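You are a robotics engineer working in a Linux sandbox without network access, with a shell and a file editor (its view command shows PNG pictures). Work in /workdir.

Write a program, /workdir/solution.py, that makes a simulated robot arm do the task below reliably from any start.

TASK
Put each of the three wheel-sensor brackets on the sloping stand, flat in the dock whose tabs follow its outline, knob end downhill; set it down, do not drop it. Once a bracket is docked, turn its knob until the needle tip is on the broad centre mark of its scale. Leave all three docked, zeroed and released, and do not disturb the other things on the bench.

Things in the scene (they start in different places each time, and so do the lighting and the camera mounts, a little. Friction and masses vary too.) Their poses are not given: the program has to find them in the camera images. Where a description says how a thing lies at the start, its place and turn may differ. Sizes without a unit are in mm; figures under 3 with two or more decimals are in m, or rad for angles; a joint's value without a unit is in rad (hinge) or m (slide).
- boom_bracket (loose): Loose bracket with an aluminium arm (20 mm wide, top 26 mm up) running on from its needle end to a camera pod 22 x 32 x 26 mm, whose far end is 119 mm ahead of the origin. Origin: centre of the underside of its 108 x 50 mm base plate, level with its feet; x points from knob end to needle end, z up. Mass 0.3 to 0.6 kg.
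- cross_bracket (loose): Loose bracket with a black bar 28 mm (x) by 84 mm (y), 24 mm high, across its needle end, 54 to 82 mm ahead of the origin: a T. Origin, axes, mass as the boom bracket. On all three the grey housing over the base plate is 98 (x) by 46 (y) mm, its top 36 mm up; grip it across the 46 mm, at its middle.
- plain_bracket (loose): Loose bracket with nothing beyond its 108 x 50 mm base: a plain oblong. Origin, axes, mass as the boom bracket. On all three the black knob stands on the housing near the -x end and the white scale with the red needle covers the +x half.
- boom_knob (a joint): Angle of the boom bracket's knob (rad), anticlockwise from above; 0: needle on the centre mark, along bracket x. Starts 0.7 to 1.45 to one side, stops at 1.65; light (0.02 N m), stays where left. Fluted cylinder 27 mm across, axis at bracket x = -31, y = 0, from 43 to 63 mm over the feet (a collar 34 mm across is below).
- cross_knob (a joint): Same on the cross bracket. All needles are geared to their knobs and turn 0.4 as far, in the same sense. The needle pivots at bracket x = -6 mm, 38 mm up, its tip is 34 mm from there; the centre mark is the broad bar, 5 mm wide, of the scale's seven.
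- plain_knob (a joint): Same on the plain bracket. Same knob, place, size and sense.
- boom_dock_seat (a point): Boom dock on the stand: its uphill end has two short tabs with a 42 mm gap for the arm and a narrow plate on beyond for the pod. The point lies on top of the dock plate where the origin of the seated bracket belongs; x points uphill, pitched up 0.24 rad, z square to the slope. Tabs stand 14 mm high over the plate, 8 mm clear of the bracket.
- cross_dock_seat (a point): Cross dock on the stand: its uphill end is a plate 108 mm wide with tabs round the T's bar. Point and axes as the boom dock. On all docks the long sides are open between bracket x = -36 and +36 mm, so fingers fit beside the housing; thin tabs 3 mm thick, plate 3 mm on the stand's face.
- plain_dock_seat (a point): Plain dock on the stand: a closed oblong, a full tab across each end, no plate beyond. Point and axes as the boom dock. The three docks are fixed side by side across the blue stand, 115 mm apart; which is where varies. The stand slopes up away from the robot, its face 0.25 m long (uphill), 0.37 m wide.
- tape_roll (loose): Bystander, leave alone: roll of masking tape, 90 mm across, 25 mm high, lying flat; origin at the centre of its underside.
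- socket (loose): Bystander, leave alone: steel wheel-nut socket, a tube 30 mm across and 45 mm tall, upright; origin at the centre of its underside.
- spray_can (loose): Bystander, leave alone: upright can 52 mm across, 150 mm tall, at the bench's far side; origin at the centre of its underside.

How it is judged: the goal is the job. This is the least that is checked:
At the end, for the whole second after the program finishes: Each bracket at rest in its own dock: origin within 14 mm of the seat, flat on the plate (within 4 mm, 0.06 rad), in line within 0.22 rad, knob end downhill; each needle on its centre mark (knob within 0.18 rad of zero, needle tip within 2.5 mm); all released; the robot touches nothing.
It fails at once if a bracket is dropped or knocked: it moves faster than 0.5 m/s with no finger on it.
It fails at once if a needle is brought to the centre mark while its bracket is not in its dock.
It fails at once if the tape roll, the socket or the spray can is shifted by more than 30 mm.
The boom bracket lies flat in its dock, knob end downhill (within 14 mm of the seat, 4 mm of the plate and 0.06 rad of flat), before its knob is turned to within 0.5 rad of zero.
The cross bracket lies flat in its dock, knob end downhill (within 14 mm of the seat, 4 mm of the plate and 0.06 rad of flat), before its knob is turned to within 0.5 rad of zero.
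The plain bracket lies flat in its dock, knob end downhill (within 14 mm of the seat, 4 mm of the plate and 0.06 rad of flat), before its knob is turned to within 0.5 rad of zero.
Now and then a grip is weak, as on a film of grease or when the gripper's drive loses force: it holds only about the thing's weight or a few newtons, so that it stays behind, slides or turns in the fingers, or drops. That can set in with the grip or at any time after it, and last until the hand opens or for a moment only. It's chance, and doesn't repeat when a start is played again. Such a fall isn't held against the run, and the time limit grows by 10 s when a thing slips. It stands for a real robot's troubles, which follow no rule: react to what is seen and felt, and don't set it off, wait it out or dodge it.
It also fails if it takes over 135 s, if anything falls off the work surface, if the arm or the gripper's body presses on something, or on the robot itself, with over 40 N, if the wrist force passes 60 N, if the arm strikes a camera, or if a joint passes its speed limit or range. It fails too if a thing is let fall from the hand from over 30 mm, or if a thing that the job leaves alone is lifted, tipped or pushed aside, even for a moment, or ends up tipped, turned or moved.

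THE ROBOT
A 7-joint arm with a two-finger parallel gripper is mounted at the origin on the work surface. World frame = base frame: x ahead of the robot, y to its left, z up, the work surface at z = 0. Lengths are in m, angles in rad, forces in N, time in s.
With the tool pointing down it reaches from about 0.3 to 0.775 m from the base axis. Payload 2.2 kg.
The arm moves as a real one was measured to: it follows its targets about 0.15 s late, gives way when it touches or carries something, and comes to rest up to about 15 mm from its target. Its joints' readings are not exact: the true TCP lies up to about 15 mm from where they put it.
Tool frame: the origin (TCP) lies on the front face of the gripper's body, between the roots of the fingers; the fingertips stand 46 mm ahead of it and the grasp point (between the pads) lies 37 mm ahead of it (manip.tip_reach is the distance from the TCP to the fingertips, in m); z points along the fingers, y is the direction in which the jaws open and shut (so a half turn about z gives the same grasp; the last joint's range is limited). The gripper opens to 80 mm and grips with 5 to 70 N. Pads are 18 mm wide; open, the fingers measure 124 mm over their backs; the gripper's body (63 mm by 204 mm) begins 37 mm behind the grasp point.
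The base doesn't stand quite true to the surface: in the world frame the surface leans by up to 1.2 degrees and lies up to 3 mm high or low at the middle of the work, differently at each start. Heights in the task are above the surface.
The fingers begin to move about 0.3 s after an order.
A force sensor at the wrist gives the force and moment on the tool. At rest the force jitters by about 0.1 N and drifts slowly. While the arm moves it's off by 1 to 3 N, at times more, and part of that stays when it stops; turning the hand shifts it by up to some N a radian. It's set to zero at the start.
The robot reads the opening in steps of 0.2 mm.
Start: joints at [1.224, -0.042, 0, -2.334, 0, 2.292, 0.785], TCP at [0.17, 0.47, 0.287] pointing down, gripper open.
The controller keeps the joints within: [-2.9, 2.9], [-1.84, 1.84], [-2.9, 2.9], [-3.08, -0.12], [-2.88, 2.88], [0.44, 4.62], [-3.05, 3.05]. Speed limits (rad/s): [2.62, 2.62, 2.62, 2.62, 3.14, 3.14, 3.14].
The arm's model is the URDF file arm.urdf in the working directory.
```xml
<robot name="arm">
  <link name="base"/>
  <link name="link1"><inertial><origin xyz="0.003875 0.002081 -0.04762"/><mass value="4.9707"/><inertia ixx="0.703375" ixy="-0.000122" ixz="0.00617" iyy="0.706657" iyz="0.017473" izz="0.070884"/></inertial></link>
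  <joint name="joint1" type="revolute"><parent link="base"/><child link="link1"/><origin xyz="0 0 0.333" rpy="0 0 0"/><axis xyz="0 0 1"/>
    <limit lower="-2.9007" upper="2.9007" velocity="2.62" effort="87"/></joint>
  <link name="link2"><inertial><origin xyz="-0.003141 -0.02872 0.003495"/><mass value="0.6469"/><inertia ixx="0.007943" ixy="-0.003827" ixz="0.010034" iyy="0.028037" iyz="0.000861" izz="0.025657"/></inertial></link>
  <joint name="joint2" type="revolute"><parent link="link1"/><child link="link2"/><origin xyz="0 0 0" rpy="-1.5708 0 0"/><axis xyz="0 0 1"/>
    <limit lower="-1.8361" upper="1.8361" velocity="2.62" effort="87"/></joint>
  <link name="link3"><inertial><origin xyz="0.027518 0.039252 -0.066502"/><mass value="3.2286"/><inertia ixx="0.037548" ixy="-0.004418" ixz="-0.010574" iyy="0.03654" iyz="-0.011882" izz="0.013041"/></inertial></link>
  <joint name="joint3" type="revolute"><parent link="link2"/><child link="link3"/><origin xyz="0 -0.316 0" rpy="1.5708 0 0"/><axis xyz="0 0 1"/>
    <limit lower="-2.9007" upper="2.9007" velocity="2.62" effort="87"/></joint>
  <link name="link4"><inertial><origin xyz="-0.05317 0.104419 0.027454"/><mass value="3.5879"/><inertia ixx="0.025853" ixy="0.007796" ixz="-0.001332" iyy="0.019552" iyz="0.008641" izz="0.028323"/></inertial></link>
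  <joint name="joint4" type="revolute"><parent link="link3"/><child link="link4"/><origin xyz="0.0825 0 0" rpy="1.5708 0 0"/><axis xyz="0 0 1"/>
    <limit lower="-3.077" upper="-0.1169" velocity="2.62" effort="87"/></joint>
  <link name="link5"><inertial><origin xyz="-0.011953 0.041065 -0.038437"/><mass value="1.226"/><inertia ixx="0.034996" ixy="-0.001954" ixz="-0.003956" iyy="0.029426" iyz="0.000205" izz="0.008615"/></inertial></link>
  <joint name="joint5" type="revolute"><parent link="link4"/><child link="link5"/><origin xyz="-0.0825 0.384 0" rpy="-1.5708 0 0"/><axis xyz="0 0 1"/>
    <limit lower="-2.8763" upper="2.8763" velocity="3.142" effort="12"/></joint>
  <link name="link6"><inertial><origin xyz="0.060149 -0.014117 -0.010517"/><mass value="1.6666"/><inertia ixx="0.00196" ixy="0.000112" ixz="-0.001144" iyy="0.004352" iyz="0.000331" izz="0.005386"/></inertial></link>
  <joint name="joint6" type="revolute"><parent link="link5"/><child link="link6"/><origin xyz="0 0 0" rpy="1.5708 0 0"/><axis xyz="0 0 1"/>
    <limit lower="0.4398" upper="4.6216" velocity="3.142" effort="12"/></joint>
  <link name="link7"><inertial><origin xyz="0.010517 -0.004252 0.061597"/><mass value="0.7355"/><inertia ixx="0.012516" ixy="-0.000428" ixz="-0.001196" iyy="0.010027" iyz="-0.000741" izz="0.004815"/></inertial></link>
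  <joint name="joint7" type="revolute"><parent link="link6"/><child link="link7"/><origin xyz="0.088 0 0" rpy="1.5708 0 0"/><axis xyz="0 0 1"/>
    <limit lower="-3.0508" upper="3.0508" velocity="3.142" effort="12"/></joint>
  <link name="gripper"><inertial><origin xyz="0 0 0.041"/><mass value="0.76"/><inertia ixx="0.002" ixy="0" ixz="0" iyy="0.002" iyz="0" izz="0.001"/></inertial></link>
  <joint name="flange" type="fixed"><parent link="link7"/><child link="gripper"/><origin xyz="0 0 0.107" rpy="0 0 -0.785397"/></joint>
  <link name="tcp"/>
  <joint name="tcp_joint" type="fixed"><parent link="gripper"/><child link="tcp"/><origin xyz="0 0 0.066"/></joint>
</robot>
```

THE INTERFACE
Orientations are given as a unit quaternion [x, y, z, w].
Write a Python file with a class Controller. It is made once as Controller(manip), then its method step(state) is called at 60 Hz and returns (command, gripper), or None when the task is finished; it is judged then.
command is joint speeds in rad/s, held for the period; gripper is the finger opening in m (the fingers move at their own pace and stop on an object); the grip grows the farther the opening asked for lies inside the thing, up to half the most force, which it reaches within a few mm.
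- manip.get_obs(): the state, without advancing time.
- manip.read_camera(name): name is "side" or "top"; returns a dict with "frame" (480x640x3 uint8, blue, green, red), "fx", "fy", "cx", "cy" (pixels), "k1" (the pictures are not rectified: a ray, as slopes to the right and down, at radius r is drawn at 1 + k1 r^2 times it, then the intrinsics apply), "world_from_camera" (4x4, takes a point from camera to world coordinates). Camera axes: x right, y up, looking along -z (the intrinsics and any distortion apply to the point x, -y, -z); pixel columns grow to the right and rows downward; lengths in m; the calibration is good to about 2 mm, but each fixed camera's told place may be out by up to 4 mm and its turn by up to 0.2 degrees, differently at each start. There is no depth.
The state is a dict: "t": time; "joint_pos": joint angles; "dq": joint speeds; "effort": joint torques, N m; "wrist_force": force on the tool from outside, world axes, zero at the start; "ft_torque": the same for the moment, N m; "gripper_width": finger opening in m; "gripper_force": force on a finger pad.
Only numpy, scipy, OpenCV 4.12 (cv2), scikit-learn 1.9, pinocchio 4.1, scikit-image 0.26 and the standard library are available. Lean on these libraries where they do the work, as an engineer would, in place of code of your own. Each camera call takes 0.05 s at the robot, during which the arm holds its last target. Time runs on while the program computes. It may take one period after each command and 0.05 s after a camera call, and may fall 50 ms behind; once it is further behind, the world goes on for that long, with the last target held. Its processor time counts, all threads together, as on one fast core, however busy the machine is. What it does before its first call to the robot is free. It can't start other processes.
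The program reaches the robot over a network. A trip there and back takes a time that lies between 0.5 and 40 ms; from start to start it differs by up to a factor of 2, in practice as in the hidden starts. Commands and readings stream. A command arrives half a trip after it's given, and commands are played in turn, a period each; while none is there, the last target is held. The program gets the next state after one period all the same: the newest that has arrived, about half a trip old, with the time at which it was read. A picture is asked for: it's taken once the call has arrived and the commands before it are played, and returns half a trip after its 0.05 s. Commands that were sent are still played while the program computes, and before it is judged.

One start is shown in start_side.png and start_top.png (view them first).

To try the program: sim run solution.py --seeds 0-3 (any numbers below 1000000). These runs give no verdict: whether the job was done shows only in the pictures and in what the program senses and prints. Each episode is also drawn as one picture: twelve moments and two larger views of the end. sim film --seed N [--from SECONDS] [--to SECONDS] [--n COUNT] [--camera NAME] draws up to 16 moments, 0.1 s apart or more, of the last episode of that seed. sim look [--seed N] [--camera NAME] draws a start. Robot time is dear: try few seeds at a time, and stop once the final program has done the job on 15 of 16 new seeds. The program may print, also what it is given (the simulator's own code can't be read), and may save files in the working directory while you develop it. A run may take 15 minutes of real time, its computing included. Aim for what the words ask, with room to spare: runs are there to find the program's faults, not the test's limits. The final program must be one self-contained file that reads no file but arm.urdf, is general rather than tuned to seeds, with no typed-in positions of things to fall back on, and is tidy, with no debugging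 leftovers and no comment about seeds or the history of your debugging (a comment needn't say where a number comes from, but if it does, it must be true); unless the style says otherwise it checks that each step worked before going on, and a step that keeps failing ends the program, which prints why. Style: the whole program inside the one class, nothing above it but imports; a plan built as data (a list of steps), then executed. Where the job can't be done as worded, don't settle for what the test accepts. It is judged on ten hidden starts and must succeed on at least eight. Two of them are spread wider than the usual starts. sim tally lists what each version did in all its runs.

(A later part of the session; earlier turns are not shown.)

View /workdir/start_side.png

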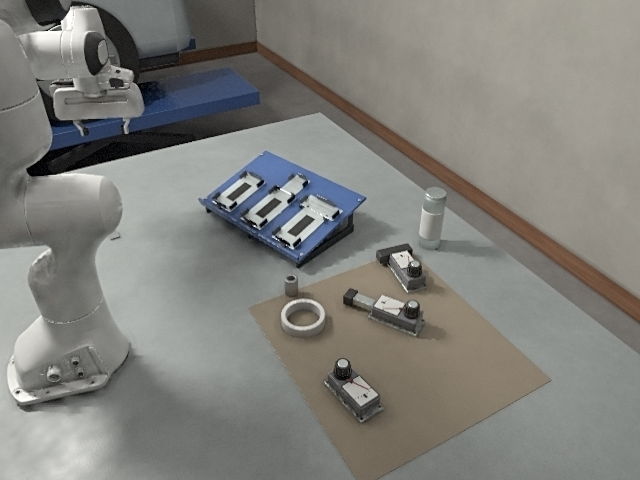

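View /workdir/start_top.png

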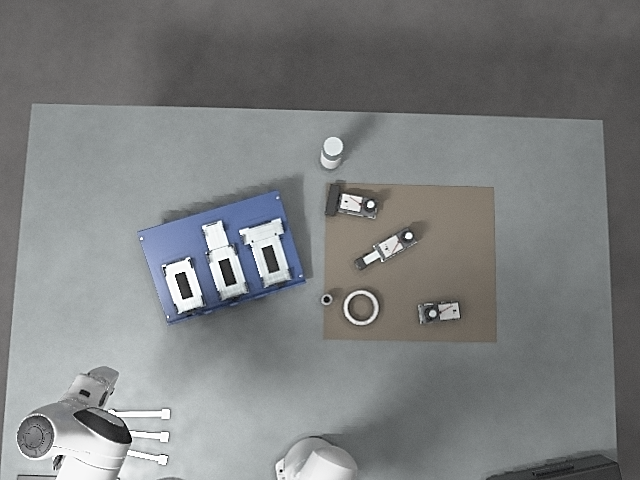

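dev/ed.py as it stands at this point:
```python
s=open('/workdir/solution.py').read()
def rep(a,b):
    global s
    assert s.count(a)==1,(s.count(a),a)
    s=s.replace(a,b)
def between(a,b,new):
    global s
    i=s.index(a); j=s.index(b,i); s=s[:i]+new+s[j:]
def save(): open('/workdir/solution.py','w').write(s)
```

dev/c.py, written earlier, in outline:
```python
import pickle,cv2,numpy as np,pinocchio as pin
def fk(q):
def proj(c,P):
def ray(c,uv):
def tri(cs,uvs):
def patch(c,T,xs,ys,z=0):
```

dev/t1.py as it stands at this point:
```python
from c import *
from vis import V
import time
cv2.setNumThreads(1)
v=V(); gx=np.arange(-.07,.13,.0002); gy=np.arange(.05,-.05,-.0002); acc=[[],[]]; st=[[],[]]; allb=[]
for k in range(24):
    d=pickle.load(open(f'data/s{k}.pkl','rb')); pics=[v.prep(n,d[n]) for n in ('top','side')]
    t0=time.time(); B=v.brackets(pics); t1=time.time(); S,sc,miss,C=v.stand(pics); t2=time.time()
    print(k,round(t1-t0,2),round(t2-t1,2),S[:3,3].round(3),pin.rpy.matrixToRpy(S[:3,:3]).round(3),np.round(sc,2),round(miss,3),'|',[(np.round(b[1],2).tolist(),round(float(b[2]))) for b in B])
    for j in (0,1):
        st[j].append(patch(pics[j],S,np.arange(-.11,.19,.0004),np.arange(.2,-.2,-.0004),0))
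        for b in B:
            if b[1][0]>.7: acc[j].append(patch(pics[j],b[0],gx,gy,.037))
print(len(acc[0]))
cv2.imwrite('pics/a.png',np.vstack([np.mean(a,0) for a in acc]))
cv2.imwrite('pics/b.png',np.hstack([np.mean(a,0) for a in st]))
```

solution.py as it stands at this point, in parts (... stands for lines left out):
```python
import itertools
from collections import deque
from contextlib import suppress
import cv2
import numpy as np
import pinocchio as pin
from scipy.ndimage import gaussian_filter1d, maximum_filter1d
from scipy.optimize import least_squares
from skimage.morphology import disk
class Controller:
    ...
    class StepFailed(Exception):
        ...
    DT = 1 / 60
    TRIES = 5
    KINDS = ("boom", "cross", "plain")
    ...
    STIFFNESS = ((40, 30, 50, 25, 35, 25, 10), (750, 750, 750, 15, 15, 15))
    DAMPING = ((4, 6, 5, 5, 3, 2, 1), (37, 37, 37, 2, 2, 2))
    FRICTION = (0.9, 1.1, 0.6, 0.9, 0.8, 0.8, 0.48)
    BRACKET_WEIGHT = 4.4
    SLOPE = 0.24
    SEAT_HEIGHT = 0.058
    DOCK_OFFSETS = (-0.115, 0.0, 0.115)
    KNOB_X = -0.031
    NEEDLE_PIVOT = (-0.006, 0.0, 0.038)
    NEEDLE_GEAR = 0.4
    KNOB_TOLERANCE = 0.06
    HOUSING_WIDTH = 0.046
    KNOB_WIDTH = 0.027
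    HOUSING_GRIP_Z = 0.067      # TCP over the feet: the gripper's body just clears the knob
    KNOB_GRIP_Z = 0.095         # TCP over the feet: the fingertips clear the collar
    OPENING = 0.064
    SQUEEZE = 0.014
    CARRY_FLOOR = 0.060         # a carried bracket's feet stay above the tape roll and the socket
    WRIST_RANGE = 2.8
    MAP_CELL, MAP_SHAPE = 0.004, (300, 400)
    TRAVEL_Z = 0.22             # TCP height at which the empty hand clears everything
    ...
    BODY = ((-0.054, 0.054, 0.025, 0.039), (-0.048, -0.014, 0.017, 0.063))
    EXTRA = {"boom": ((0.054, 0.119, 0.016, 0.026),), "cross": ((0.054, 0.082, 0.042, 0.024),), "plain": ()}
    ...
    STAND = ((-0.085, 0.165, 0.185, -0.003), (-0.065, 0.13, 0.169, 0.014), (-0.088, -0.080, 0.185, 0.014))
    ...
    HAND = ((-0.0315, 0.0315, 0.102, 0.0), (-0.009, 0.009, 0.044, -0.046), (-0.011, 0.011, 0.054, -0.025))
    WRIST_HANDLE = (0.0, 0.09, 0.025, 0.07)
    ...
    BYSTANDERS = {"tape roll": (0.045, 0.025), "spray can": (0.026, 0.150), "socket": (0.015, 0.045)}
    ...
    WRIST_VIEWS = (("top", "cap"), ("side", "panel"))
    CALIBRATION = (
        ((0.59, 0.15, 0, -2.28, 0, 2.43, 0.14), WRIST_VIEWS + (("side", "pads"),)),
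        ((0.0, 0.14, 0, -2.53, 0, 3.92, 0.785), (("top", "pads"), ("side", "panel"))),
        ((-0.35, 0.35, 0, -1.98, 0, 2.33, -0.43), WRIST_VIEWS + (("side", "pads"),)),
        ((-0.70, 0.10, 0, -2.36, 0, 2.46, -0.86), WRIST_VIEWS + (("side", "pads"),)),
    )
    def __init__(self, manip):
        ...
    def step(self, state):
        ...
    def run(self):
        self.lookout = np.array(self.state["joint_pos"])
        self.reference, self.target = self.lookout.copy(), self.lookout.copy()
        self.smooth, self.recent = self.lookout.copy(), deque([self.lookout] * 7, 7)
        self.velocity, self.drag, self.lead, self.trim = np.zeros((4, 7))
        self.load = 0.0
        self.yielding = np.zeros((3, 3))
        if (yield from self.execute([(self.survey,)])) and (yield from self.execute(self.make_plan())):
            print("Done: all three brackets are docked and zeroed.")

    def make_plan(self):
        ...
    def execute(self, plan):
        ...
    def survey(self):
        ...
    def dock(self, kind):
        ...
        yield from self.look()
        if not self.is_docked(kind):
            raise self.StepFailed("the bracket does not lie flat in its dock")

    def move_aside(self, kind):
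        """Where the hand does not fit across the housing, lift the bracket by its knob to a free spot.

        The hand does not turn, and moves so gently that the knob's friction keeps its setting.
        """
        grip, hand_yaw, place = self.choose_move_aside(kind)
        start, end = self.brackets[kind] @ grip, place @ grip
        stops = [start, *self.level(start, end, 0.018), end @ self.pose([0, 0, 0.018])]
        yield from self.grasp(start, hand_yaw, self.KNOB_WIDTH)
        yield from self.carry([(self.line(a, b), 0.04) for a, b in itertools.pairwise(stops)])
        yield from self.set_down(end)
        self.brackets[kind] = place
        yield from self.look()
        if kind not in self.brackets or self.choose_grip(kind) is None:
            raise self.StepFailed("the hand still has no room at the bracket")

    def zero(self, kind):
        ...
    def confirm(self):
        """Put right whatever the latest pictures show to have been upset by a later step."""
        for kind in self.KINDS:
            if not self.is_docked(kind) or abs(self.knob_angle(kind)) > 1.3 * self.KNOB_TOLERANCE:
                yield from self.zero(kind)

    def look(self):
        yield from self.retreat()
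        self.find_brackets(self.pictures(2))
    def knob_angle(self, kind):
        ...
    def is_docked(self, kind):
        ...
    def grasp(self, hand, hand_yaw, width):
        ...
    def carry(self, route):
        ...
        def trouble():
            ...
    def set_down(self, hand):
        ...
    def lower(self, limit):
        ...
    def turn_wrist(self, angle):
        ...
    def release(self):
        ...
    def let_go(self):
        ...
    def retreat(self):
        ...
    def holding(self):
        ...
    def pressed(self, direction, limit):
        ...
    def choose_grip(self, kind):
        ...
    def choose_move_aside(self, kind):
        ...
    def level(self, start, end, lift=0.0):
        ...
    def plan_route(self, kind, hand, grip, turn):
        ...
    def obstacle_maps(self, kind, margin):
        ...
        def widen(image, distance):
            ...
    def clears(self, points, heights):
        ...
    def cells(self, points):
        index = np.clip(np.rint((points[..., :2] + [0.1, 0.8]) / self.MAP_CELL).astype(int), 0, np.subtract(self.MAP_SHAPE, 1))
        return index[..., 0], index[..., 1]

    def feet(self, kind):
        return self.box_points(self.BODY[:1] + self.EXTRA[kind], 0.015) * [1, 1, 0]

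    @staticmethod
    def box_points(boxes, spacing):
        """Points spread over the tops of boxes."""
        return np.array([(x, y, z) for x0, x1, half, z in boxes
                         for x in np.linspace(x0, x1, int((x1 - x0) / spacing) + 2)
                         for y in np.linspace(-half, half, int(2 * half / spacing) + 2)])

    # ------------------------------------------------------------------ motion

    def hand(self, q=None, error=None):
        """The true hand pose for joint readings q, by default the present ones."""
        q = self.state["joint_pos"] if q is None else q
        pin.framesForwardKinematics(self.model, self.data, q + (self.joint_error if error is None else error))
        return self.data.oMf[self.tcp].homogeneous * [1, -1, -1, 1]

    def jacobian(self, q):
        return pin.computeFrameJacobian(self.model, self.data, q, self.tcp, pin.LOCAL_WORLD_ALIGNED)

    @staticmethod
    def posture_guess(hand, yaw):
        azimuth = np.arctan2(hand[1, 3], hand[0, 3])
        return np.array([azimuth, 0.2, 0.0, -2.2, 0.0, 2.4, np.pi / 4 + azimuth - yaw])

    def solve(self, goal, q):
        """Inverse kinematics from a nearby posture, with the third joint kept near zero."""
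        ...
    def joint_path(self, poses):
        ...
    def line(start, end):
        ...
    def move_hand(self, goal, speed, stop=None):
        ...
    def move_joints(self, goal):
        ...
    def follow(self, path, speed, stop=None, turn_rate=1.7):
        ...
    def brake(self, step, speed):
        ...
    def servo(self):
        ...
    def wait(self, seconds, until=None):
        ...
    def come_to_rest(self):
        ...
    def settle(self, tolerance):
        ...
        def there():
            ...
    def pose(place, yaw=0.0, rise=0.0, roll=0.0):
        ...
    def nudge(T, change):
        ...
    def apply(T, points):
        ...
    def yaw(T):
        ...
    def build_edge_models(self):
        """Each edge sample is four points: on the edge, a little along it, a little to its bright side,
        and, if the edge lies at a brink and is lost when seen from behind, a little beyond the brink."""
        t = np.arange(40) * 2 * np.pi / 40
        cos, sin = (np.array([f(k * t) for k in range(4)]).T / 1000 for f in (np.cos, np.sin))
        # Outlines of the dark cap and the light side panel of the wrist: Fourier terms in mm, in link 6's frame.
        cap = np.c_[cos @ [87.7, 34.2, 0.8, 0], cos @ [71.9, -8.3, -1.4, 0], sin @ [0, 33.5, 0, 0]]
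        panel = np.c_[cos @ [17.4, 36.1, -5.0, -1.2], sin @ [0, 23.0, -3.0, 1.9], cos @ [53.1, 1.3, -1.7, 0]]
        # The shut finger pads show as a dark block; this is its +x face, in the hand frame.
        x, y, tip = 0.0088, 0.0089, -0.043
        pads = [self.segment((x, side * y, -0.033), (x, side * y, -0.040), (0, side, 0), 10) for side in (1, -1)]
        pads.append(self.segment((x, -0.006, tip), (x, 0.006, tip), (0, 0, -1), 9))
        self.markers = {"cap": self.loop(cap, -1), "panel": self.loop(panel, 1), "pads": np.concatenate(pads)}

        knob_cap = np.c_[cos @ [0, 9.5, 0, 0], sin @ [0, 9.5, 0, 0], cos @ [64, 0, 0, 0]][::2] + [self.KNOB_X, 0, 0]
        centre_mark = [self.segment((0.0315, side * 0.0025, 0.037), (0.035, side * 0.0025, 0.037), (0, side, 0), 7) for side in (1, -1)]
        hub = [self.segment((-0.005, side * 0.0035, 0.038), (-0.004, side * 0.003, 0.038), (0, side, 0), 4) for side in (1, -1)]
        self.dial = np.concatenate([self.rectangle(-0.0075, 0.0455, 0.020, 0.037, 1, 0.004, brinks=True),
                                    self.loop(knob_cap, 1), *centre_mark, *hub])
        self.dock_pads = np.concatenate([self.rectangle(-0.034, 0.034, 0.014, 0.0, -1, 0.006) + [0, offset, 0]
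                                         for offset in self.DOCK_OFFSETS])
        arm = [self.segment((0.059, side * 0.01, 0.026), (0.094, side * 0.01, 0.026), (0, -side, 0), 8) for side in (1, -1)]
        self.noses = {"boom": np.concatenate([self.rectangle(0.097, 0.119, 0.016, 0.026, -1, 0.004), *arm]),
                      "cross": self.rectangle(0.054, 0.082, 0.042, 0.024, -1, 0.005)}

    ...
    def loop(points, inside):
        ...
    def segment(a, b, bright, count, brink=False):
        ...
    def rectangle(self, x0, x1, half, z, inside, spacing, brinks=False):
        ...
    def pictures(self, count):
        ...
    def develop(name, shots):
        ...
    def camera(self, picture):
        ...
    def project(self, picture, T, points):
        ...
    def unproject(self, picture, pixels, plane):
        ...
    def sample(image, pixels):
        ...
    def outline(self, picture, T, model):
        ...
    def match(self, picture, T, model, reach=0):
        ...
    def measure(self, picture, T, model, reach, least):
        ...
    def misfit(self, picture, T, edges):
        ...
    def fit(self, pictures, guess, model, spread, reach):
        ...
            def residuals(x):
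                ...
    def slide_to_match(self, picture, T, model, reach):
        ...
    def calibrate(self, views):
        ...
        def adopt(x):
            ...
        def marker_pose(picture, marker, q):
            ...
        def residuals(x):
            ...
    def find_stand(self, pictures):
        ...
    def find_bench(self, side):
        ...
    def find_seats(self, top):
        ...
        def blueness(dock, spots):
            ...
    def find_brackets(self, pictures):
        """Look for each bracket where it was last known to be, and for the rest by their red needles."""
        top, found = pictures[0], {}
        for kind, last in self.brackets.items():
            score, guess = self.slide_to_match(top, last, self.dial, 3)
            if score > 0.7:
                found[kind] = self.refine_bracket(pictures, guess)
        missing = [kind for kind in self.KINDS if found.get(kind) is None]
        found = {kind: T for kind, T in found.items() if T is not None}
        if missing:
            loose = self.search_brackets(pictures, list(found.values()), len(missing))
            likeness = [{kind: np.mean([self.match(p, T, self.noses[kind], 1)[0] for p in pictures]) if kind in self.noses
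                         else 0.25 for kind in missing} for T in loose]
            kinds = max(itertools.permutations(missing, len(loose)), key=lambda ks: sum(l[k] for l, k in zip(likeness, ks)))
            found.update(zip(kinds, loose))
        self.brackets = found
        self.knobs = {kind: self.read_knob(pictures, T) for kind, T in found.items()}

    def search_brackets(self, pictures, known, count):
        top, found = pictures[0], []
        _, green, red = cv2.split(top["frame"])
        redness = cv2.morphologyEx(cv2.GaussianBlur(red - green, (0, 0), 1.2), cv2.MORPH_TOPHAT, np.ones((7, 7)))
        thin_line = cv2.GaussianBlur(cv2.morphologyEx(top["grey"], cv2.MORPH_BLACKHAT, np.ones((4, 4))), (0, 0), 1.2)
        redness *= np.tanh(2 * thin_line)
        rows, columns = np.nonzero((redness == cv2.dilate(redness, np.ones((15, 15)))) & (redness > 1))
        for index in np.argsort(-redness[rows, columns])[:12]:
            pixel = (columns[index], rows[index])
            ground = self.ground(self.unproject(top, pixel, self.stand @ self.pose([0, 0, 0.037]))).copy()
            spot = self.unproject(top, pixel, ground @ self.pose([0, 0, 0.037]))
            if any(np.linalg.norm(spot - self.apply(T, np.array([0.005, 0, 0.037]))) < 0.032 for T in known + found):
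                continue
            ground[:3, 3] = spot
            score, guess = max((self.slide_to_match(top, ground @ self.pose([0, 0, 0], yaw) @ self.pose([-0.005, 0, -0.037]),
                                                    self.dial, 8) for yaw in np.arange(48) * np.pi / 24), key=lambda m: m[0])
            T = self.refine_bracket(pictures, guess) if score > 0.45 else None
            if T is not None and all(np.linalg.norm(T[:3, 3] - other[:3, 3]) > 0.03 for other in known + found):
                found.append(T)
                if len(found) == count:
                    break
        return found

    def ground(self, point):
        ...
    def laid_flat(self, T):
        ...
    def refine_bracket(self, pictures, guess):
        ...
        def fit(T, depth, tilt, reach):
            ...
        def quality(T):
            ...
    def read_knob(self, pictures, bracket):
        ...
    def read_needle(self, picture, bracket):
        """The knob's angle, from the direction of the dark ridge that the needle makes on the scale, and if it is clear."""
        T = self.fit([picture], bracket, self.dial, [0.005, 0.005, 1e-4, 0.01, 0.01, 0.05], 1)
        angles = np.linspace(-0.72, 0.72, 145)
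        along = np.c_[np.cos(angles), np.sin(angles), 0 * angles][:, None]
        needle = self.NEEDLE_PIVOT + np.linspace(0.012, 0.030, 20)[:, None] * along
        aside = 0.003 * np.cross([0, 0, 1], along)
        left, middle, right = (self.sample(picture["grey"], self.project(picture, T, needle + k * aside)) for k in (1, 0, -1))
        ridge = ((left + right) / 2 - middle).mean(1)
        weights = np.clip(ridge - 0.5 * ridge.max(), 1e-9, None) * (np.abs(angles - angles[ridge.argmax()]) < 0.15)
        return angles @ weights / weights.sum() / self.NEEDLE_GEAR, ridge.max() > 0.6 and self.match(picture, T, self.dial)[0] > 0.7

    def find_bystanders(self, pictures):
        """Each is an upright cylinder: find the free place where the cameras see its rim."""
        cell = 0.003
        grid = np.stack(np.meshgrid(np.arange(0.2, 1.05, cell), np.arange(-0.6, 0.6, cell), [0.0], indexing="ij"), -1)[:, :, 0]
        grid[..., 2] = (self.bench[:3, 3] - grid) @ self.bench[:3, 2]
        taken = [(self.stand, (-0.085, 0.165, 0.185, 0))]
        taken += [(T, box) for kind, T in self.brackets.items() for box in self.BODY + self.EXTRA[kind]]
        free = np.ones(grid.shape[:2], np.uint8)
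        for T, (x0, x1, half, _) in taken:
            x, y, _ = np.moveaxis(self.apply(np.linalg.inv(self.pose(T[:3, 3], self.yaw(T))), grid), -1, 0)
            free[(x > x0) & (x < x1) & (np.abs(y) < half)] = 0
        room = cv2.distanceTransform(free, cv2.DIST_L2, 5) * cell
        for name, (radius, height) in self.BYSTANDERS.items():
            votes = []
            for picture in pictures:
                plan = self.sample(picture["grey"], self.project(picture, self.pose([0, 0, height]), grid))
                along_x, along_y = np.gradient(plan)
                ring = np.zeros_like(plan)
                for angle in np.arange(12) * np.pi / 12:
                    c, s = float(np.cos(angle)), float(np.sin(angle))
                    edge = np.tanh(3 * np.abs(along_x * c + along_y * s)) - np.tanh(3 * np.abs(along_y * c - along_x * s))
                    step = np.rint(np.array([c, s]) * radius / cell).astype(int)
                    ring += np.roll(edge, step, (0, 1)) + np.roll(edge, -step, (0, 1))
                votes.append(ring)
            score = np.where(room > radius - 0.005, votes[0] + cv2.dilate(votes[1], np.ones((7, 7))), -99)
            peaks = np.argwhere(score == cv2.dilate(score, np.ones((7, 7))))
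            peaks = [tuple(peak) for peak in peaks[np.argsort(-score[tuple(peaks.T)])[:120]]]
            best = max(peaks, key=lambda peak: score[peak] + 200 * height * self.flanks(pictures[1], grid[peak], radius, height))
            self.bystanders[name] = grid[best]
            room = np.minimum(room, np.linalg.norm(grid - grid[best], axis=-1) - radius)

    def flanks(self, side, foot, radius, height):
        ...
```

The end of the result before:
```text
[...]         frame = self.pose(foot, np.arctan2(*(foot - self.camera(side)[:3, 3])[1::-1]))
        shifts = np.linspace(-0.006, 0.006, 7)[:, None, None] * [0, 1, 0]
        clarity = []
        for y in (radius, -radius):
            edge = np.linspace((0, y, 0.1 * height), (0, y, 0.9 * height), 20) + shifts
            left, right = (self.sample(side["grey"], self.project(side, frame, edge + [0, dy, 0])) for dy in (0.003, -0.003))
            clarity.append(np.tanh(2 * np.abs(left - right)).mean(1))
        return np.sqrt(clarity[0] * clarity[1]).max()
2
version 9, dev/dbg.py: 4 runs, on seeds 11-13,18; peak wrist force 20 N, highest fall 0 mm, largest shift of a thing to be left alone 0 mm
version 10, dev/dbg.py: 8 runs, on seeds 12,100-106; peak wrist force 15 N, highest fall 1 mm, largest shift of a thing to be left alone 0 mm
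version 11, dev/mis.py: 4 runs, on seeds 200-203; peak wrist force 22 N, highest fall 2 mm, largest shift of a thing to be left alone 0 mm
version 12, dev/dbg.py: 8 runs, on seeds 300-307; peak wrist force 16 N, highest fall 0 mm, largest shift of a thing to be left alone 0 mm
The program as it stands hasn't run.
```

```bash
cd /workdir/dev; python - <<'E'
from ed import *
rep("def hand(self, q=None, error=None):","def hand(self, q=None):")
rep("q + (self.joint_error if error is None else error))","q + self.joint_error)")
rep('''            print("Done: all three brackets are docked and zeroed.")
''','''            for kind in self.KINDS:
                offset = np.linalg.norm(self.brackets[kind][:3, 3] - self.seats[kind][:3, 3])
                print(f"{kind}: docked {1000 * offset:.1f} mm from its seat, knob seen at {self.knobs[kind]:.2f} rad")
''')
rep('''                yield from self.zero(kind)

''','''                yield from self.zero(kind)
        if not all(self.is_docked(kind) for kind in self.KINDS):
            raise self.StepFailed("a bracket has left its dock")

''')
rep("(0, side, 0), 7) for side in (1, -1)]","(0, side, 0), 7)\n                       for side in (1, -1)]")
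rep('''        return angles @ weights / weights.sum() / self.NEEDLE_GEAR, ridge.max() > 0.6 and self.match(picture, T, self.dial)[0] > 0.7
''','''        clear = ridge.max() > 0.6 and self.match(picture, T, self.dial)[0] > 0.7
        return angles @ weights / weights.sum() / self.NEEDLE_GEAR, clear
''')
rep("sum(l[k] for l, k in zip(likeness, ks))","sum(s[k] for s, k in zip(likeness, ks))")
rep("where the cameras see its rim.","where the cameras see its rim and flanks.")
rep("The hand does not turn, and moves so gently","The hand keeps its heading, and moves so gently")
save()
E
cd ..; cat > dev/t8.py <<'E'
import sys,itertools; sys.path.insert(0,'/workdir')
from c import *
from solution import Controller
from multiprocessing import Pool
def one(k):
    C=Controller(None); d=pickle.load(open(f'data/s{k}.pkl','rb')); pics=[C.develop(n,d[n][:2]) for n in ('top','side')]
    C.find_stand(pics)
    for _ in range(2): C.find_bench(pics[1]); C.find_brackets(pics)
    C.find_bystanders(pics); C.find_seats(pics[0])
    L=np.array([[np.mean([C.match(p,C.brackets[a],C.noses[b],1)[0] for p in pics]) for b in ('boom','cross')] for a in C.KINDS])
    s=sorted(L[p[0],0]+L[p[1],1] for p in itertools.permutations(range(3)))
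    def bl(T,sp): b,_,r=C.sample(pics[0]['frame'],C.project(pics[0],T,np.array(sp))).mean(0); return (b-r)/b
    B=np.array([[bl(C.seats[a],[(x,y,0) for x in xs for y in ys]) for xs,ys in (((.105,.115),(-.01,.01)),((.075,.083),(-.04,.04)))] for a in C.KINDS])
    t=sorted(B[p[0],0]+B[p[1],1] for p in itertools.permutations(range(3)))
    return s[-1]-s[-2],t[1]-t[0],min(C.match(pics[0],T,C.dial)[0] for T in C.brackets.values()),min(T[2,2] for T in C.brackets.values()),C.bystanders['spray can'][0],C.stand[2,3]
A=np.array(Pool(4).map(one,range(64))); print(np.sort(A,0)[[0,1,2,32,-1]])
E
OMP_NUM_THREADS=1 python dev/t8.py
```

```text
[[0.0089 0.2089 0.8792 0.9964 0.659  0.048 ]
 [0.0222 0.2464 0.9043 0.9998 0.746  0.0484]
 [0.0237 0.2621 0.9068 0.9998 0.746  0.0484]
 [0.2458 0.3533 0.9393 1.     0.806  0.058 ]
 [0.4999 0.4243 0.9647 1.     0.854  0.0717]]
```

```bash
cd /workdir; cat > dev/t9.py <<'E'
import sys,itertools; sys.path.insert(0,'/workdir')
from c import *
from solution import Controller
from multiprocessing import Pool
def one(k):
    C=Controller(None); d=pickle.load(open(f'data/s{k}.pkl','rb')); pics=[C.develop(n,d[n][:2]) for n in ('top','side')]
    C.find_stand(pics)
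    for _ in range(2): C.find_bench(pics[1]); C.find_brackets(pics)
    L=np.array([[[C.match(p,C.brackets[a],C.noses[b],1)[0] for p in pics] for b in ('boom','cross')] for a in C.KINDS])
    g=np.stack(np.meshgrid(np.arange(0,.13,.001),np.arange(.055,-.055,-.001),[.026]),-1)[:,:,0]
    im=np.hstack([C.sample(p['frame'],C.project(p,C.brackets[a],g)) for p in pics for a in C.KINDS])
    return L,im
O=Pool(4).map(one,range(64)); L=np.array([o[0] for o in O])
def margin(M): return np.array([m[0,0]+m[1,1]-max(m[p[0],0]+m[p[1],1] for p in list(itertools.permutations(range(3)))[1:]) for m in M])
print('top',np.sort(margin(L[...,0]))[:8],'side',np.sort(margin(L[...,1]))[:8]); print(L.mean(0),L.std(0))
o=np.argsort(margin(L.mean(-1)))[:16]; print(o,np.sort(margin(L.mean(-1)))[:16]); im=[O[i][1] for i in o]
cv2.imwrite('pics/a.png',np.hstack([np.vstack(im[:8]),np.vstack(im[8:])]).astype(np.uint8))
E
OMP_NUM_THREADS=1 python dev/t9.py
```

View /workdir/pics/a.png

```text
top [-0.0971 -0.0332 -0.0246  0.0143  0.0335  0.0367  0.0561  0.0716] side [-0.1873 -0.1655 -0.0543 -0.0415 -0.0356 -0.0209 -0.0103  0.0055]
[[[0.725  0.5307]
  [0.0892 0.0775]]

 [[0.007  0.0066]
  [0.3725 0.3138]]

 [[0.006  0.0166]
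  [0.1218 0.0853]]] [[[0.0614 0.2114]
  [0.0685 0.0847]]

 [[0.0423 0.0355]
  [0.1298 0.1432]]

 [[0.0361 0.0372]
  [0.0604 0.0804]]]
[25 16  3 54 38 50  9 48  1 57 41 13 27 43 32 55] [0.0089 0.0222 0.0237 0.0445 0.1064 0.1152 0.1156 0.1239 0.1247 0.1269 0.1282 0.1391 0.1431 0.1443 0.1447 0.1478]
```

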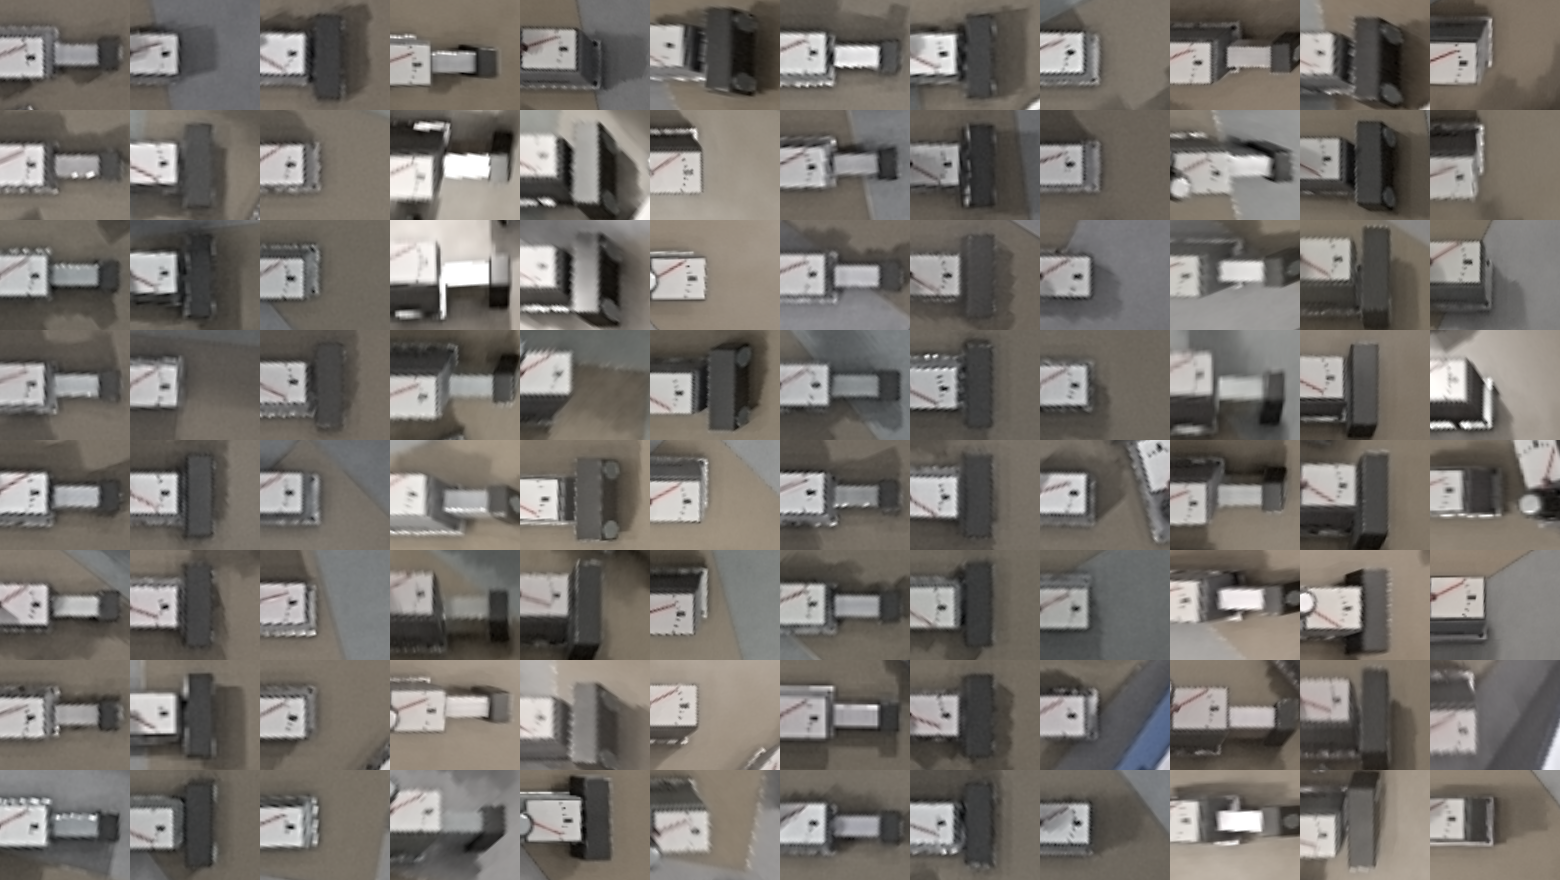

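```bash
cd /workdir; cat > dev/t10.py <<'E'
import sys,itertools; sys.path.insert(0,'/workdir')
from c import *
from solution import Controller
from multiprocessing import Pool
def one(k):
    C=Controller(None); d=pickle.load(open(f'data/s{k}.pkl','rb')); pics=[C.develop(n,d[n][:2]) for n in ('top','side')]
    C.find_stand(pics)
    for _ in range(2): C.find_bench(pics[1]); C.find_brackets(pics)
    Ts=[C.brackets['cross'],C.brackets['plain']][::-1 if k in (25,54) else 1]; out=[]
    bar=C.box_points([(.060,.078,.037,.024)],.004); sc=C.box_points([(.0,.04,.016,.037)],.004)
    rim=np.concatenate([C.segment((.082,-.039,.024),(.082,.039,.024),(1,0,0),16)]+[C.segment((.057,s*.042,.024),(.079,s*.042,.024),(0,s,0),6) for s in (1,-1)]+[C.segment((.054,s*.031,.024),(.054,s*.04,.024),(-1,0,0),3) for s in (1,-1)])
    for T in Ts:
        p=pics[0]; g=C.sample(p['grey'],C.project(p,T,bar)); w=np.median(C.sample(p['grey'],C.project(p,T,sc))); f=[-np.percentile(g,85)/w]
        for p in pics:
            _,at,n=C.outline(p,T,rim); prof=C.sample(p['grey'],at+np.linspace(-2,2,9)[:,None,None]*n); f.append(np.tanh(np.abs(np.diff(prof,axis=0)).max(0)*2).mean())
        out.append(f)
    return out
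O=np.array(Pool(4).map(one,range(64))); print(O.mean(0),O.std(0)); D=O[:,0]-O[:,1]; print(np.sort(D,0)[:5].T)
for w in ((1,1,1),(2,1,1),(3,1,.5),(2,1,0)): x=D@w; print(w,np.sort(x)[:5],x.mean()/x.std(),(O[:,0]@w).min(),(O[:,1]@w).max())
E
OMP_NUM_THREADS=1 python dev/t10.py
```

```text
[[-0.6062  0.7048  0.7439]
 [-0.772   0.167   0.203 ]] [[0.0256 0.0786 0.1424]
 [0.0325 0.0567 0.1007]]
[[0.0655 0.0879 0.0893 0.0902 0.1126]
 [0.3132 0.3137 0.3295 0.3764 0.3793]
 [0.1406 0.152  0.1664 0.1828 0.2314]]
(1, 1, 1) [0.6256 0.7326 0.7573 0.7819 0.8545] 5.229728781010514 0.18792852759361267 0.06009268760681152
(2, 1, 1) [0.7974 0.8597 0.9066 0.9187 0.9866] 5.5203156152436 -0.4820399582386017 -0.5867777466773987
(3, 1, 0.5) [0.8489 0.8989 0.9424 0.943  0.9527] 6.402772918392035 -1.3203322738409042 -1.497008502483368
(2, 1, 0) [0.5554 0.5839 0.6192 0.6374 0.6546] 6.938404105974428 -0.8186876177787781 -1.1134983897209167
```

```bash
cd /workdir/dev; python - <<'E'
from ed import *
between("        self.noses = {","    @staticmethod\n    def loop",'''        self.boom = np.concatenate([self.rectangle(0.097, 0.119, 0.016, 0.026, -1, 0.004), *arm])
        bar = self.rectangle(0.054, 0.082, 0.042, 0.024, -1, 0.005)
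        self.bar = bar[(bar[:, 0, 0] > 0.055) | (np.abs(bar[:, 0, 1]) > 0.03)]

''')
between("            likeness = [{","            kinds = max(","            likeness = [self.likeness(pictures, T) for T in loose]\n")
rep("    def search_brackets",'''    def likeness(self, pictures, bracket):
        """How much a bracket looks like each kind. The black bar may be lighter than the shadow beside it."""
        contrast = []
        for picture in pictures:
            _, at, normals = self.outline(picture, bracket, self.bar)
            profiles = self.sample(picture["grey"], at + np.linspace(-2, 2, 9)[:, None, None] * normals)
            contrast.append(np.tanh(2 * np.abs(np.diff(profiles, axis=0)).max(0)).mean())
        return {"boom": 1.3 * self.match(pictures[0], bracket, self.boom, 1)[0], "cross": np.mean(contrast), "plain": 0.4}

    def search_brackets''')
save()
s=open('t8.py').read()
s=s.replace("[np.mean([C.match(p,C.brackets[a],C.noses[b],1)[0] for p in pics]) for b in ('boom','cross')]","[C.likeness(pics,C.brackets[a])[b] for b in ('boom','cross')]")
open('t8.py','w').write(s)
E
cd ..; OMP_NUM_THREADS=1 python dev/t8.py; time sim run solution.py --seeds 400-407 | grep -v drawn
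```

```bash
cd /workdir; sim run solution.py --seeds 408-415 | grep -v drawn; sim tally | tail -3; ls pics | grep _4[01]
```

```text
[[0.2257 0.2089 0.8792 0.9964 0.659  0.048 ]
 [0.2819 0.2464 0.9043 0.9998 0.746  0.0484]
 [0.3004 0.2621 0.9068 0.9998 0.746  0.0484]
 [0.5655 0.3533 0.9393 1.     0.806  0.058 ]
 [0.7471 0.4243 0.9647 1.     0.854  0.0717]]
seed 400: ran (75.1 s, 2.27 s of it while the program computed)
  peaks (forces smoothed over 0.04 s; joint_speed as a share of its limit): {'wrist_N': 12.3, 'joint_speed': 0.58}
  printed:
    boom: docked 0.4 mm from its seat, knob seen at 0.03 rad
    cross: docked 0.9 mm from its seat, knob seen at -0.01 rad
    plain: docked 0.8 mm from its seat, knob seen at 0.01 rad
seed 401: ran (87.42 s, 2.71 s of it while the program computed)
  peaks (forces smoothed over 0.04 s; joint_speed as a share of its limit): {'wrist_N': 12.99, 'joint_speed': 0.56}
  printed:
    boom: docked 0.7 mm from its seat, knob seen at 0.04 rad
    cross: docked 1.6 mm from its seat, knob seen at 0.00 rad
    plain: docked 2.1 mm from its seat, knob seen at 0.03 rad
seed 402: ran (75.58 s, 2.52 s of it while the program computed)
  peaks (forces smoothed over 0.04 s; joint_speed as a share of its limit): {'wrist_N': 11.23, 'joint_speed': 0.55}
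  printed:
    boom: docked 1.7 mm from its seat, knob seen at 0.01 rad
    cross: docked 2.1 mm from its seat, knob seen at -0.05 rad
    plain: docked 0.9 mm from its seat, knob seen at 0.01 rad
seed 403: ran (85.86 s, 2.5 s of it while the program computed)
  peaks (forces smoothed over 0.04 s; joint_speed as a share of its limit): {'wrist_N': 14.38, 'joint_speed': 0.6}
  printed:
    boom: docked 0.9 mm from its seat, knob seen at 0.01 rad
    cross: docked 2.0 mm from its seat, knob seen at -0.05 rad
    plain: docked 1.4 mm from its seat, knob seen at 0.01 rad
seed 404: ran (74.4 s, 2.23 s of it while the program computed)
  peaks (forces smoothed over 0.04 s; joint_speed as a share of its limit): {'wrist_N': 13.73, 'joint_speed': 0.56}
  printed:
    boom: docked 0.6 mm from its seat, knob seen at -0.06 rad
    cross: docked 1.5 mm from its seat, knob seen at 0.00 rad
    plain: docked 0.6 mm from its seat, knob seen at 0.02 rad
seed 405: ran (86.76 s, 2.18 s of it while the program computed)
  peaks (forces smoothed over 0.04 s; joint_speed as a share of its limit): {'wrist_N': 11.36, 'joint_speed': 0.55}
  printed:
    39.6 s: dock plain, try 1: the bracket slipped out
    boom: docked 1.4 mm from its seat, knob seen at -0.04 rad
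    cross: docked 1.5 mm from its seat, knob seen at -0.02 rad
    plain: docked 0.4 mm from its seat, knob seen at 0.07 rad
seed 406: ran (83.03 s, 1.94 s of it while the program computed)
  peaks (forces smoothed over 0.04 s; joint_speed as a share of its limit): {'wrist_N': 14.62, 'joint_speed': 0.59}
  printed:
    boom: docked 1.4 mm from its seat, knob seen at -0.01 rad
    cross: docked 1.4 mm from its seat, knob seen at -0.07 rad
    plain: docked 1.1 mm from its seat, knob seen at -0.01 rad
seed 407: ran (75.27 s, 2.38 s of it while the program computed)
  peaks (forces smoothed over 0.04 s; joint_speed as a share of its limit): {'wrist_N': 13.36, 'joint_speed': 0.57}
  printed:
    boom: docked 1.2 mm from its seat, knob seen at -0.04 rad
    cross: docked 2.1 mm from its seat, knob seen at -0.02 rad
    plain: docked 1.2 mm from its seat, knob seen at -0.05 rad
8 run

real	3m33.966s
user	0m0.032s
sys	0m0.010s
```

```text
seed 408: ran (91.05 s, 2.32 s of it while the program computed)
  peaks (forces smoothed over 0.04 s; joint_speed as a share of its limit): {'wrist_N': 14.26, 'joint_speed': 0.61}
  printed:
    boom: docked 2.0 mm from its seat, knob seen at -0.02 rad
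    cross: docked 1.2 mm from its seat, knob seen at -0.03 rad
    plain: docked 1.5 mm from its seat, knob seen at 0.05 rad
seed 409: ran (87.32 s, 2.43 s of it while the program computed)
  peaks (forces smoothed over 0.04 s; joint_speed as a share of its limit): {'wrist_N': 12.44, 'joint_speed': 0.59}
  printed:
    boom: docked 1.3 mm from its seat, knob seen at 0.02 rad
    cross: docked 3.1 mm from its seat, knob seen at -0.04 rad
    plain: docked 0.8 mm from its seat, knob seen at 0.03 rad
seed 410: ran (74.48 s, 2.53 s of it while the program computed)
  peaks (forces smoothed over 0.04 s; joint_speed as a share of its limit): {'wrist_N': 12.99, 'joint_speed': 0.55}
  printed:
    boom: docked 2.9 mm from its seat, knob seen at -0.02 rad
    cross: docked 2.7 mm from its seat, knob seen at -0.02 rad
    plain: docked 0.9 mm from its seat, knob seen at 0.03 rad
seed 411: ran (72.84 s, 2.11 s of it while the program computed)
  peaks (forces smoothed over 0.04 s; joint_speed as a share of its limit): {'wrist_N': 13.22, 'joint_speed': 0.58}
  printed:
    boom: docked 0.8 mm from its seat, knob seen at -0.01 rad
    cross: docked 0.9 mm from its seat, knob seen at 0.01 rad
    plain: docked 1.4 mm from its seat, knob seen at -0.03 rad
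seed 412: ran (76.26 s, 2.12 s of it while the program computed)
  peaks (forces smoothed over 0.04 s; joint_speed as a share of its limit): {'wrist_N': 12.29, 'joint_speed': 0.58}
  printed:
    boom: docked 0.6 mm from its seat, knob seen at -0.04 rad
    cross: docked 2.2 mm from its seat, knob seen at 0.02 rad
    plain: docked 2.4 mm from its seat, knob seen at -0.02 rad
seed 413: ran (74.44 s, 2.16 s of it while the program computed)
  peaks (forces smoothed over 0.04 s; joint_speed as a share of its limit): {'wrist_N': 13.46, 'joint_speed': 0.59}
  printed:
    boom: docked 0.9 mm from its seat, knob seen at 0.10 rad
    cross: docked 1.2 mm from its seat, knob seen at 0.06 rad
    plain: docked 1.2 mm from its seat, knob seen at -0.09 rad
seed 414: ran (73.62 s, 2.15 s of it while the program computed)
  peaks (forces smoothed over 0.04 s; joint_speed as a share of its limit): {'wrist_N': 12.0, 'joint_speed': 0.55}
  printed:
    boom: docked 2.3 mm from its seat, knob seen at -0.05 rad
    cross: docked 3.0 mm from its seat, knob seen at -0.03 rad
    plain: docked 1.9 mm from its seat, knob seen at -0.04 rad
seed 415: ran (73.82 s, 2.05 s of it while the program computed)
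  peaks (forces smoothed over 0.04 s; joint_speed as a share of its limit): {'wrist_N': 12.84, 'joint_speed': 0.61}
  printed:
    boom: docked 2.5 mm from its seat, knob seen at 0.03 rad
    cross: docked 1.4 mm from its seat, knob seen at -0.03 rad
    plain: docked 1.1 mm from its seat, knob seen at -0.03 rad
8 run
version 11, dev/mis.py: 4 runs, on seeds 200-203; peak wrist force 22 N, highest fall 2 mm, largest shift of a thing to be left alone 0 mm
version 12, dev/dbg.py: 8 runs, on seeds 300-307; peak wrist force 16 N, highest fall 0 mm, largest shift of a thing to be left alone 0 mm
version 13, solution.py as it stands: 16 runs, on seeds 400-415; peak wrist force 15 N, highest fall 0 mm, largest shift of a thing to be left alone 0 mm
film_104_400.png
film_104_401.png
film_104_402.png
film_104_403.png
film_104_404.png
film_104_405.png
film_104_406.png
film_104_407.png
film_112_408.png
film_112_409.png
film_112_410.png
film_112_411.png
film_112_412.png
film_112_413.png
film_112_414.png
film_112_415.png
```

```bash
cd /workdir; python - <<'E'
import cv2,glob,numpy as np
fs=sorted(glob.glob('pics/film_*_4[01][0-9].png'),key=lambda f:f[-7:]); ims=[]
for f in fs:
    im=cv2.imread(f)[675:,:600]; b,g,r=cv2.split(im.astype(int)); m=((b-r>.25*b+4)); m[:130]=0; y,x=np.nonzero(m); c=(float(np.median(x)),float(np.median(y))+5)
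    o=cv2.resize(cv2.getRectSubPix(im,(160,125),c),None,fx=3,fy=3,interpolation=cv2.INTER_CUBIC); cv2.putText(o,f[-7:-4],(4,20),0,.7,(0,255,255),2); ims.append(o)
cv2.imwrite('pics/a.png',np.vstack([np.hstack(ims[i:i+4]) for i in range(0,16,4)]))
E
grep -nE "seed|debug|dbg|environ|open\(" solution.py; head -14 solution.py; sim tally
```

View /workdir/pics/a.png

```text
import itertools
from collections import deque
from contextlib import suppress

import cv2
import numpy as np
import pinocchio as pin
from scipy.ndimage import gaussian_filter1d, maximum_filter1d
from scipy.optimize import least_squares
from skimage.morphology import disk


class Controller:
    """Docks three wheel-sensor brackets on the sloping stand and zeroes their needles.
versions 1-1: 2 runs
version 2, dev/cap.py: 22 runs, on seeds 2-23; peak wrist force 0 N, highest fall 0 mm, largest shift of a thing to be left alone 0 mm
version 3, dev/exp1.py: 1 runs, on seeds 0; peak wrist force 2 N, highest fall 0 mm, largest shift of a thing to be left alone 0 mm
version 4, dev/exp2.py: 4 runs, on seeds 1-4; peak wrist force 2 N, highest fall 0 mm, largest shift of a thing to be left alone 0 mm
version 5, dev/cap.py: 40 runs, on seeds 24-63; peak wrist force 0 N, highest fall 0 mm, largest shift of a thing to be left alone 0 mm
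version 6, dev/dbg.py: 1 runs, on seeds 0; peak wrist force 30 N, highest fall 0 mm, largest shift of a thing to be left alone 0 mm
version 7, dev/dbg.py: 1 runs, on seeds 0; peak wrist force 30 N, highest fall 0 mm, largest shift of a thing to be left alone 0 mm
version 8, dev/dbg.py: 1 runs, on seeds 0; peak wrist force 13 N, highest fall 0 mm, largest shift of a thing to be left alone 0 mm
version 9, dev/dbg.py: 4 runs, on seeds 11-13,18; peak wrist force 20 N, highest fall 0 mm, largest shift of a thing to be left alone 0 mm
version 10, dev/dbg.py: 8 runs, on seeds 12,100-106; peak wrist force 15 N, highest fall 1 mm, largest shift of a thing to be left alone 0 mm
version 11, dev/mis.py: 4 runs, on seeds 200-203; peak wrist force 22 N, highest fall 2 mm, largest shift of a thing to be left alone 0 mm
version 12, dev/dbg.py: 8 runs, on seeds 300-307; peak wrist force 16 N, highest fall 0 mm, largest shift of a thing to be left alone 0 mm
version 13, solution.py as it stands: 16 runs, on seeds 400-415; peak wrist force 15 N, highest fall 0 mm, largest shift of a thing to be left alone 0 mm
```

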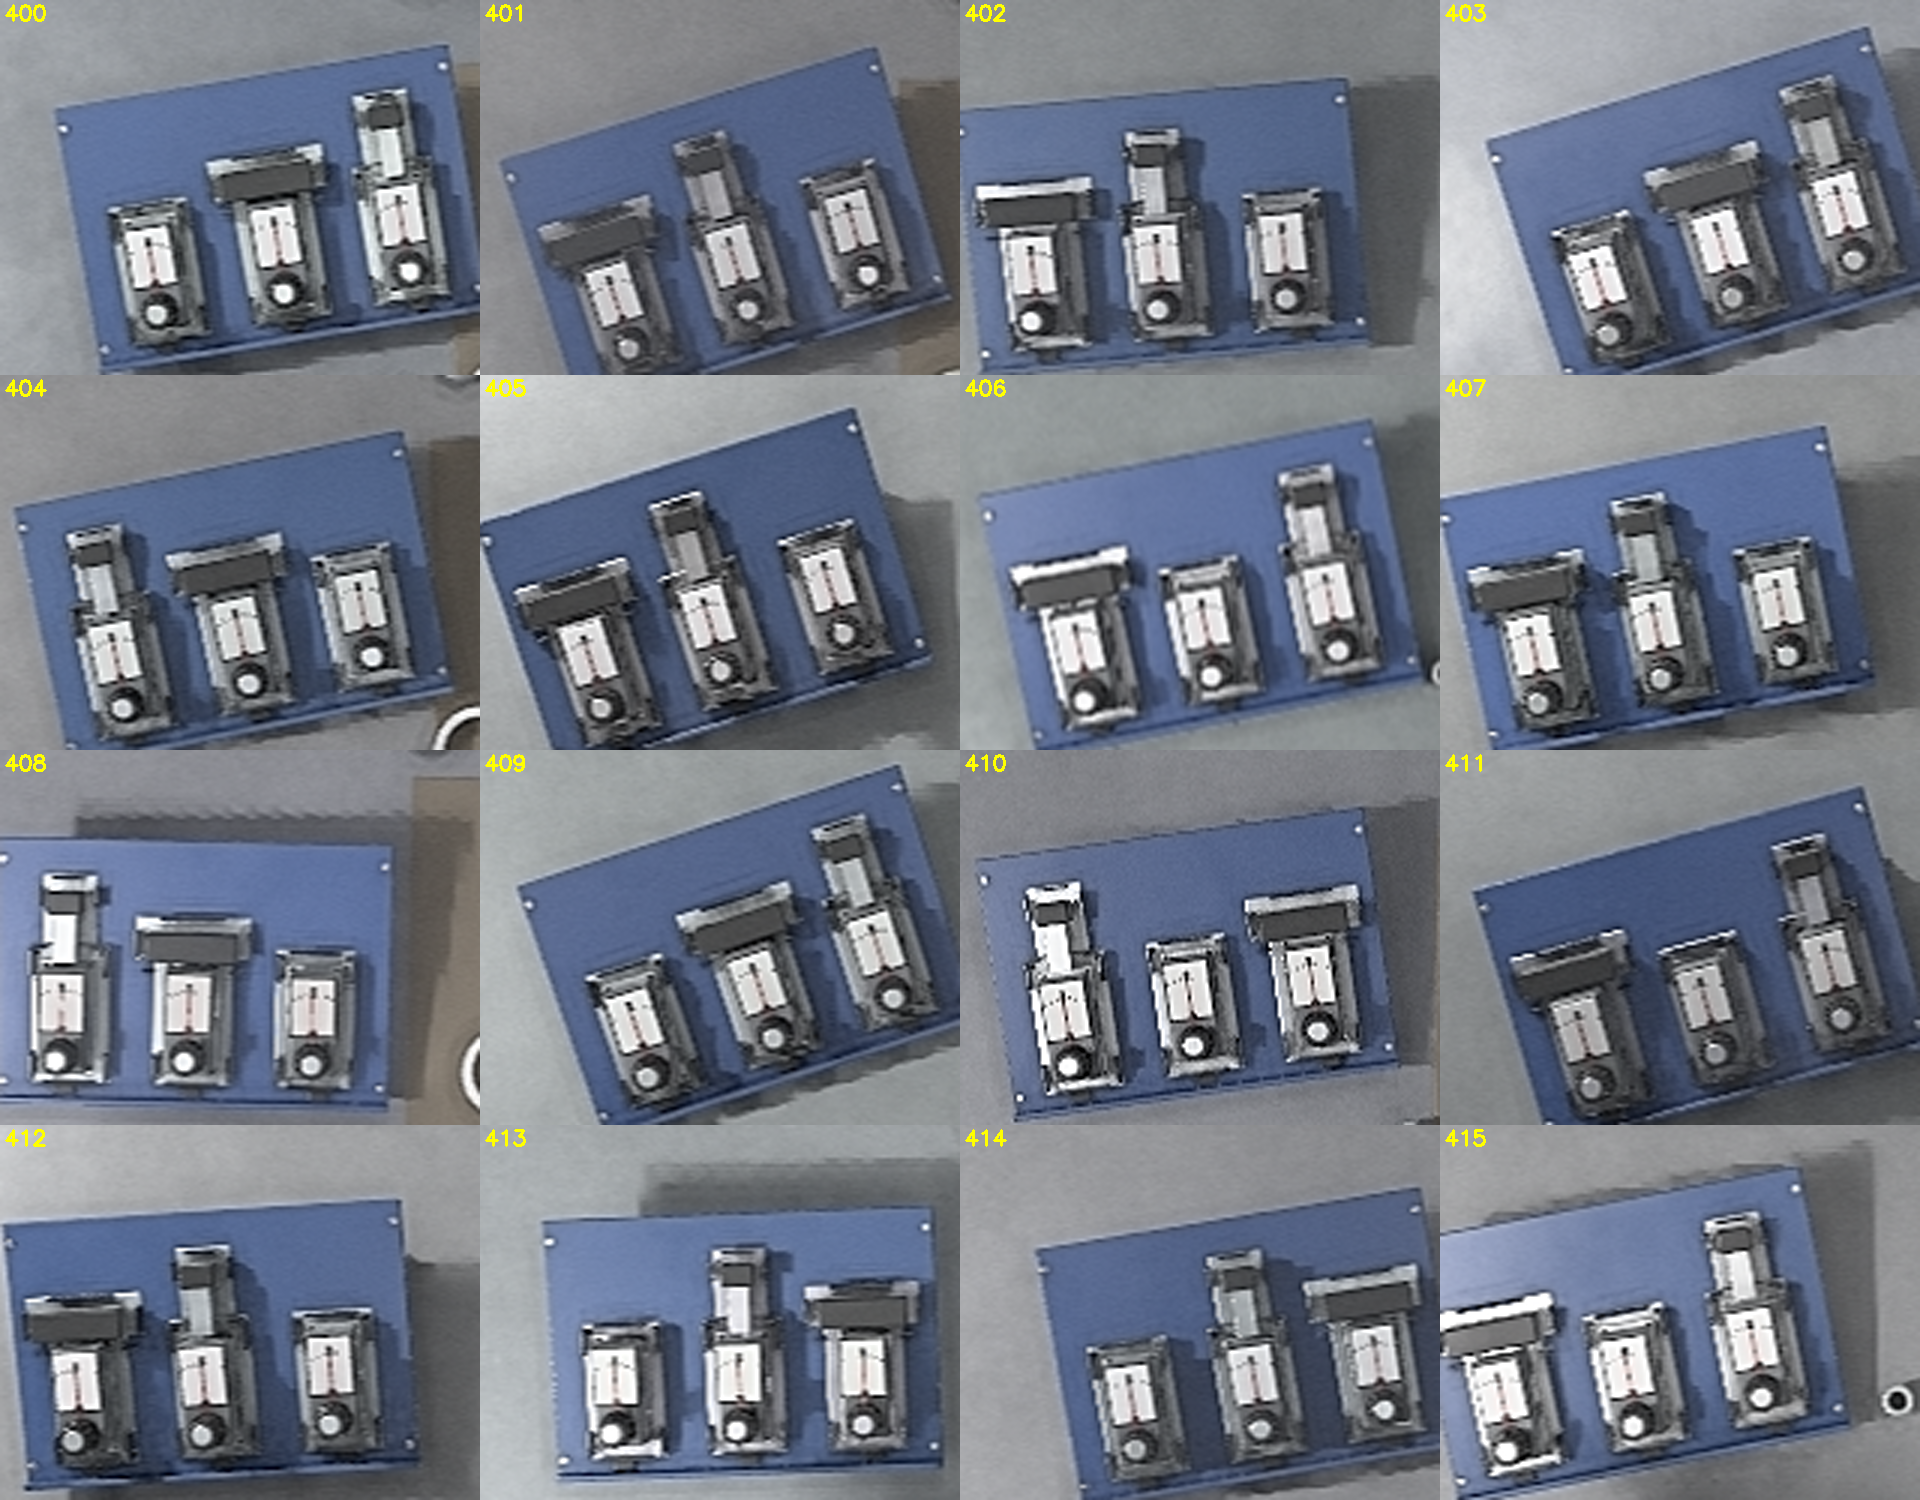

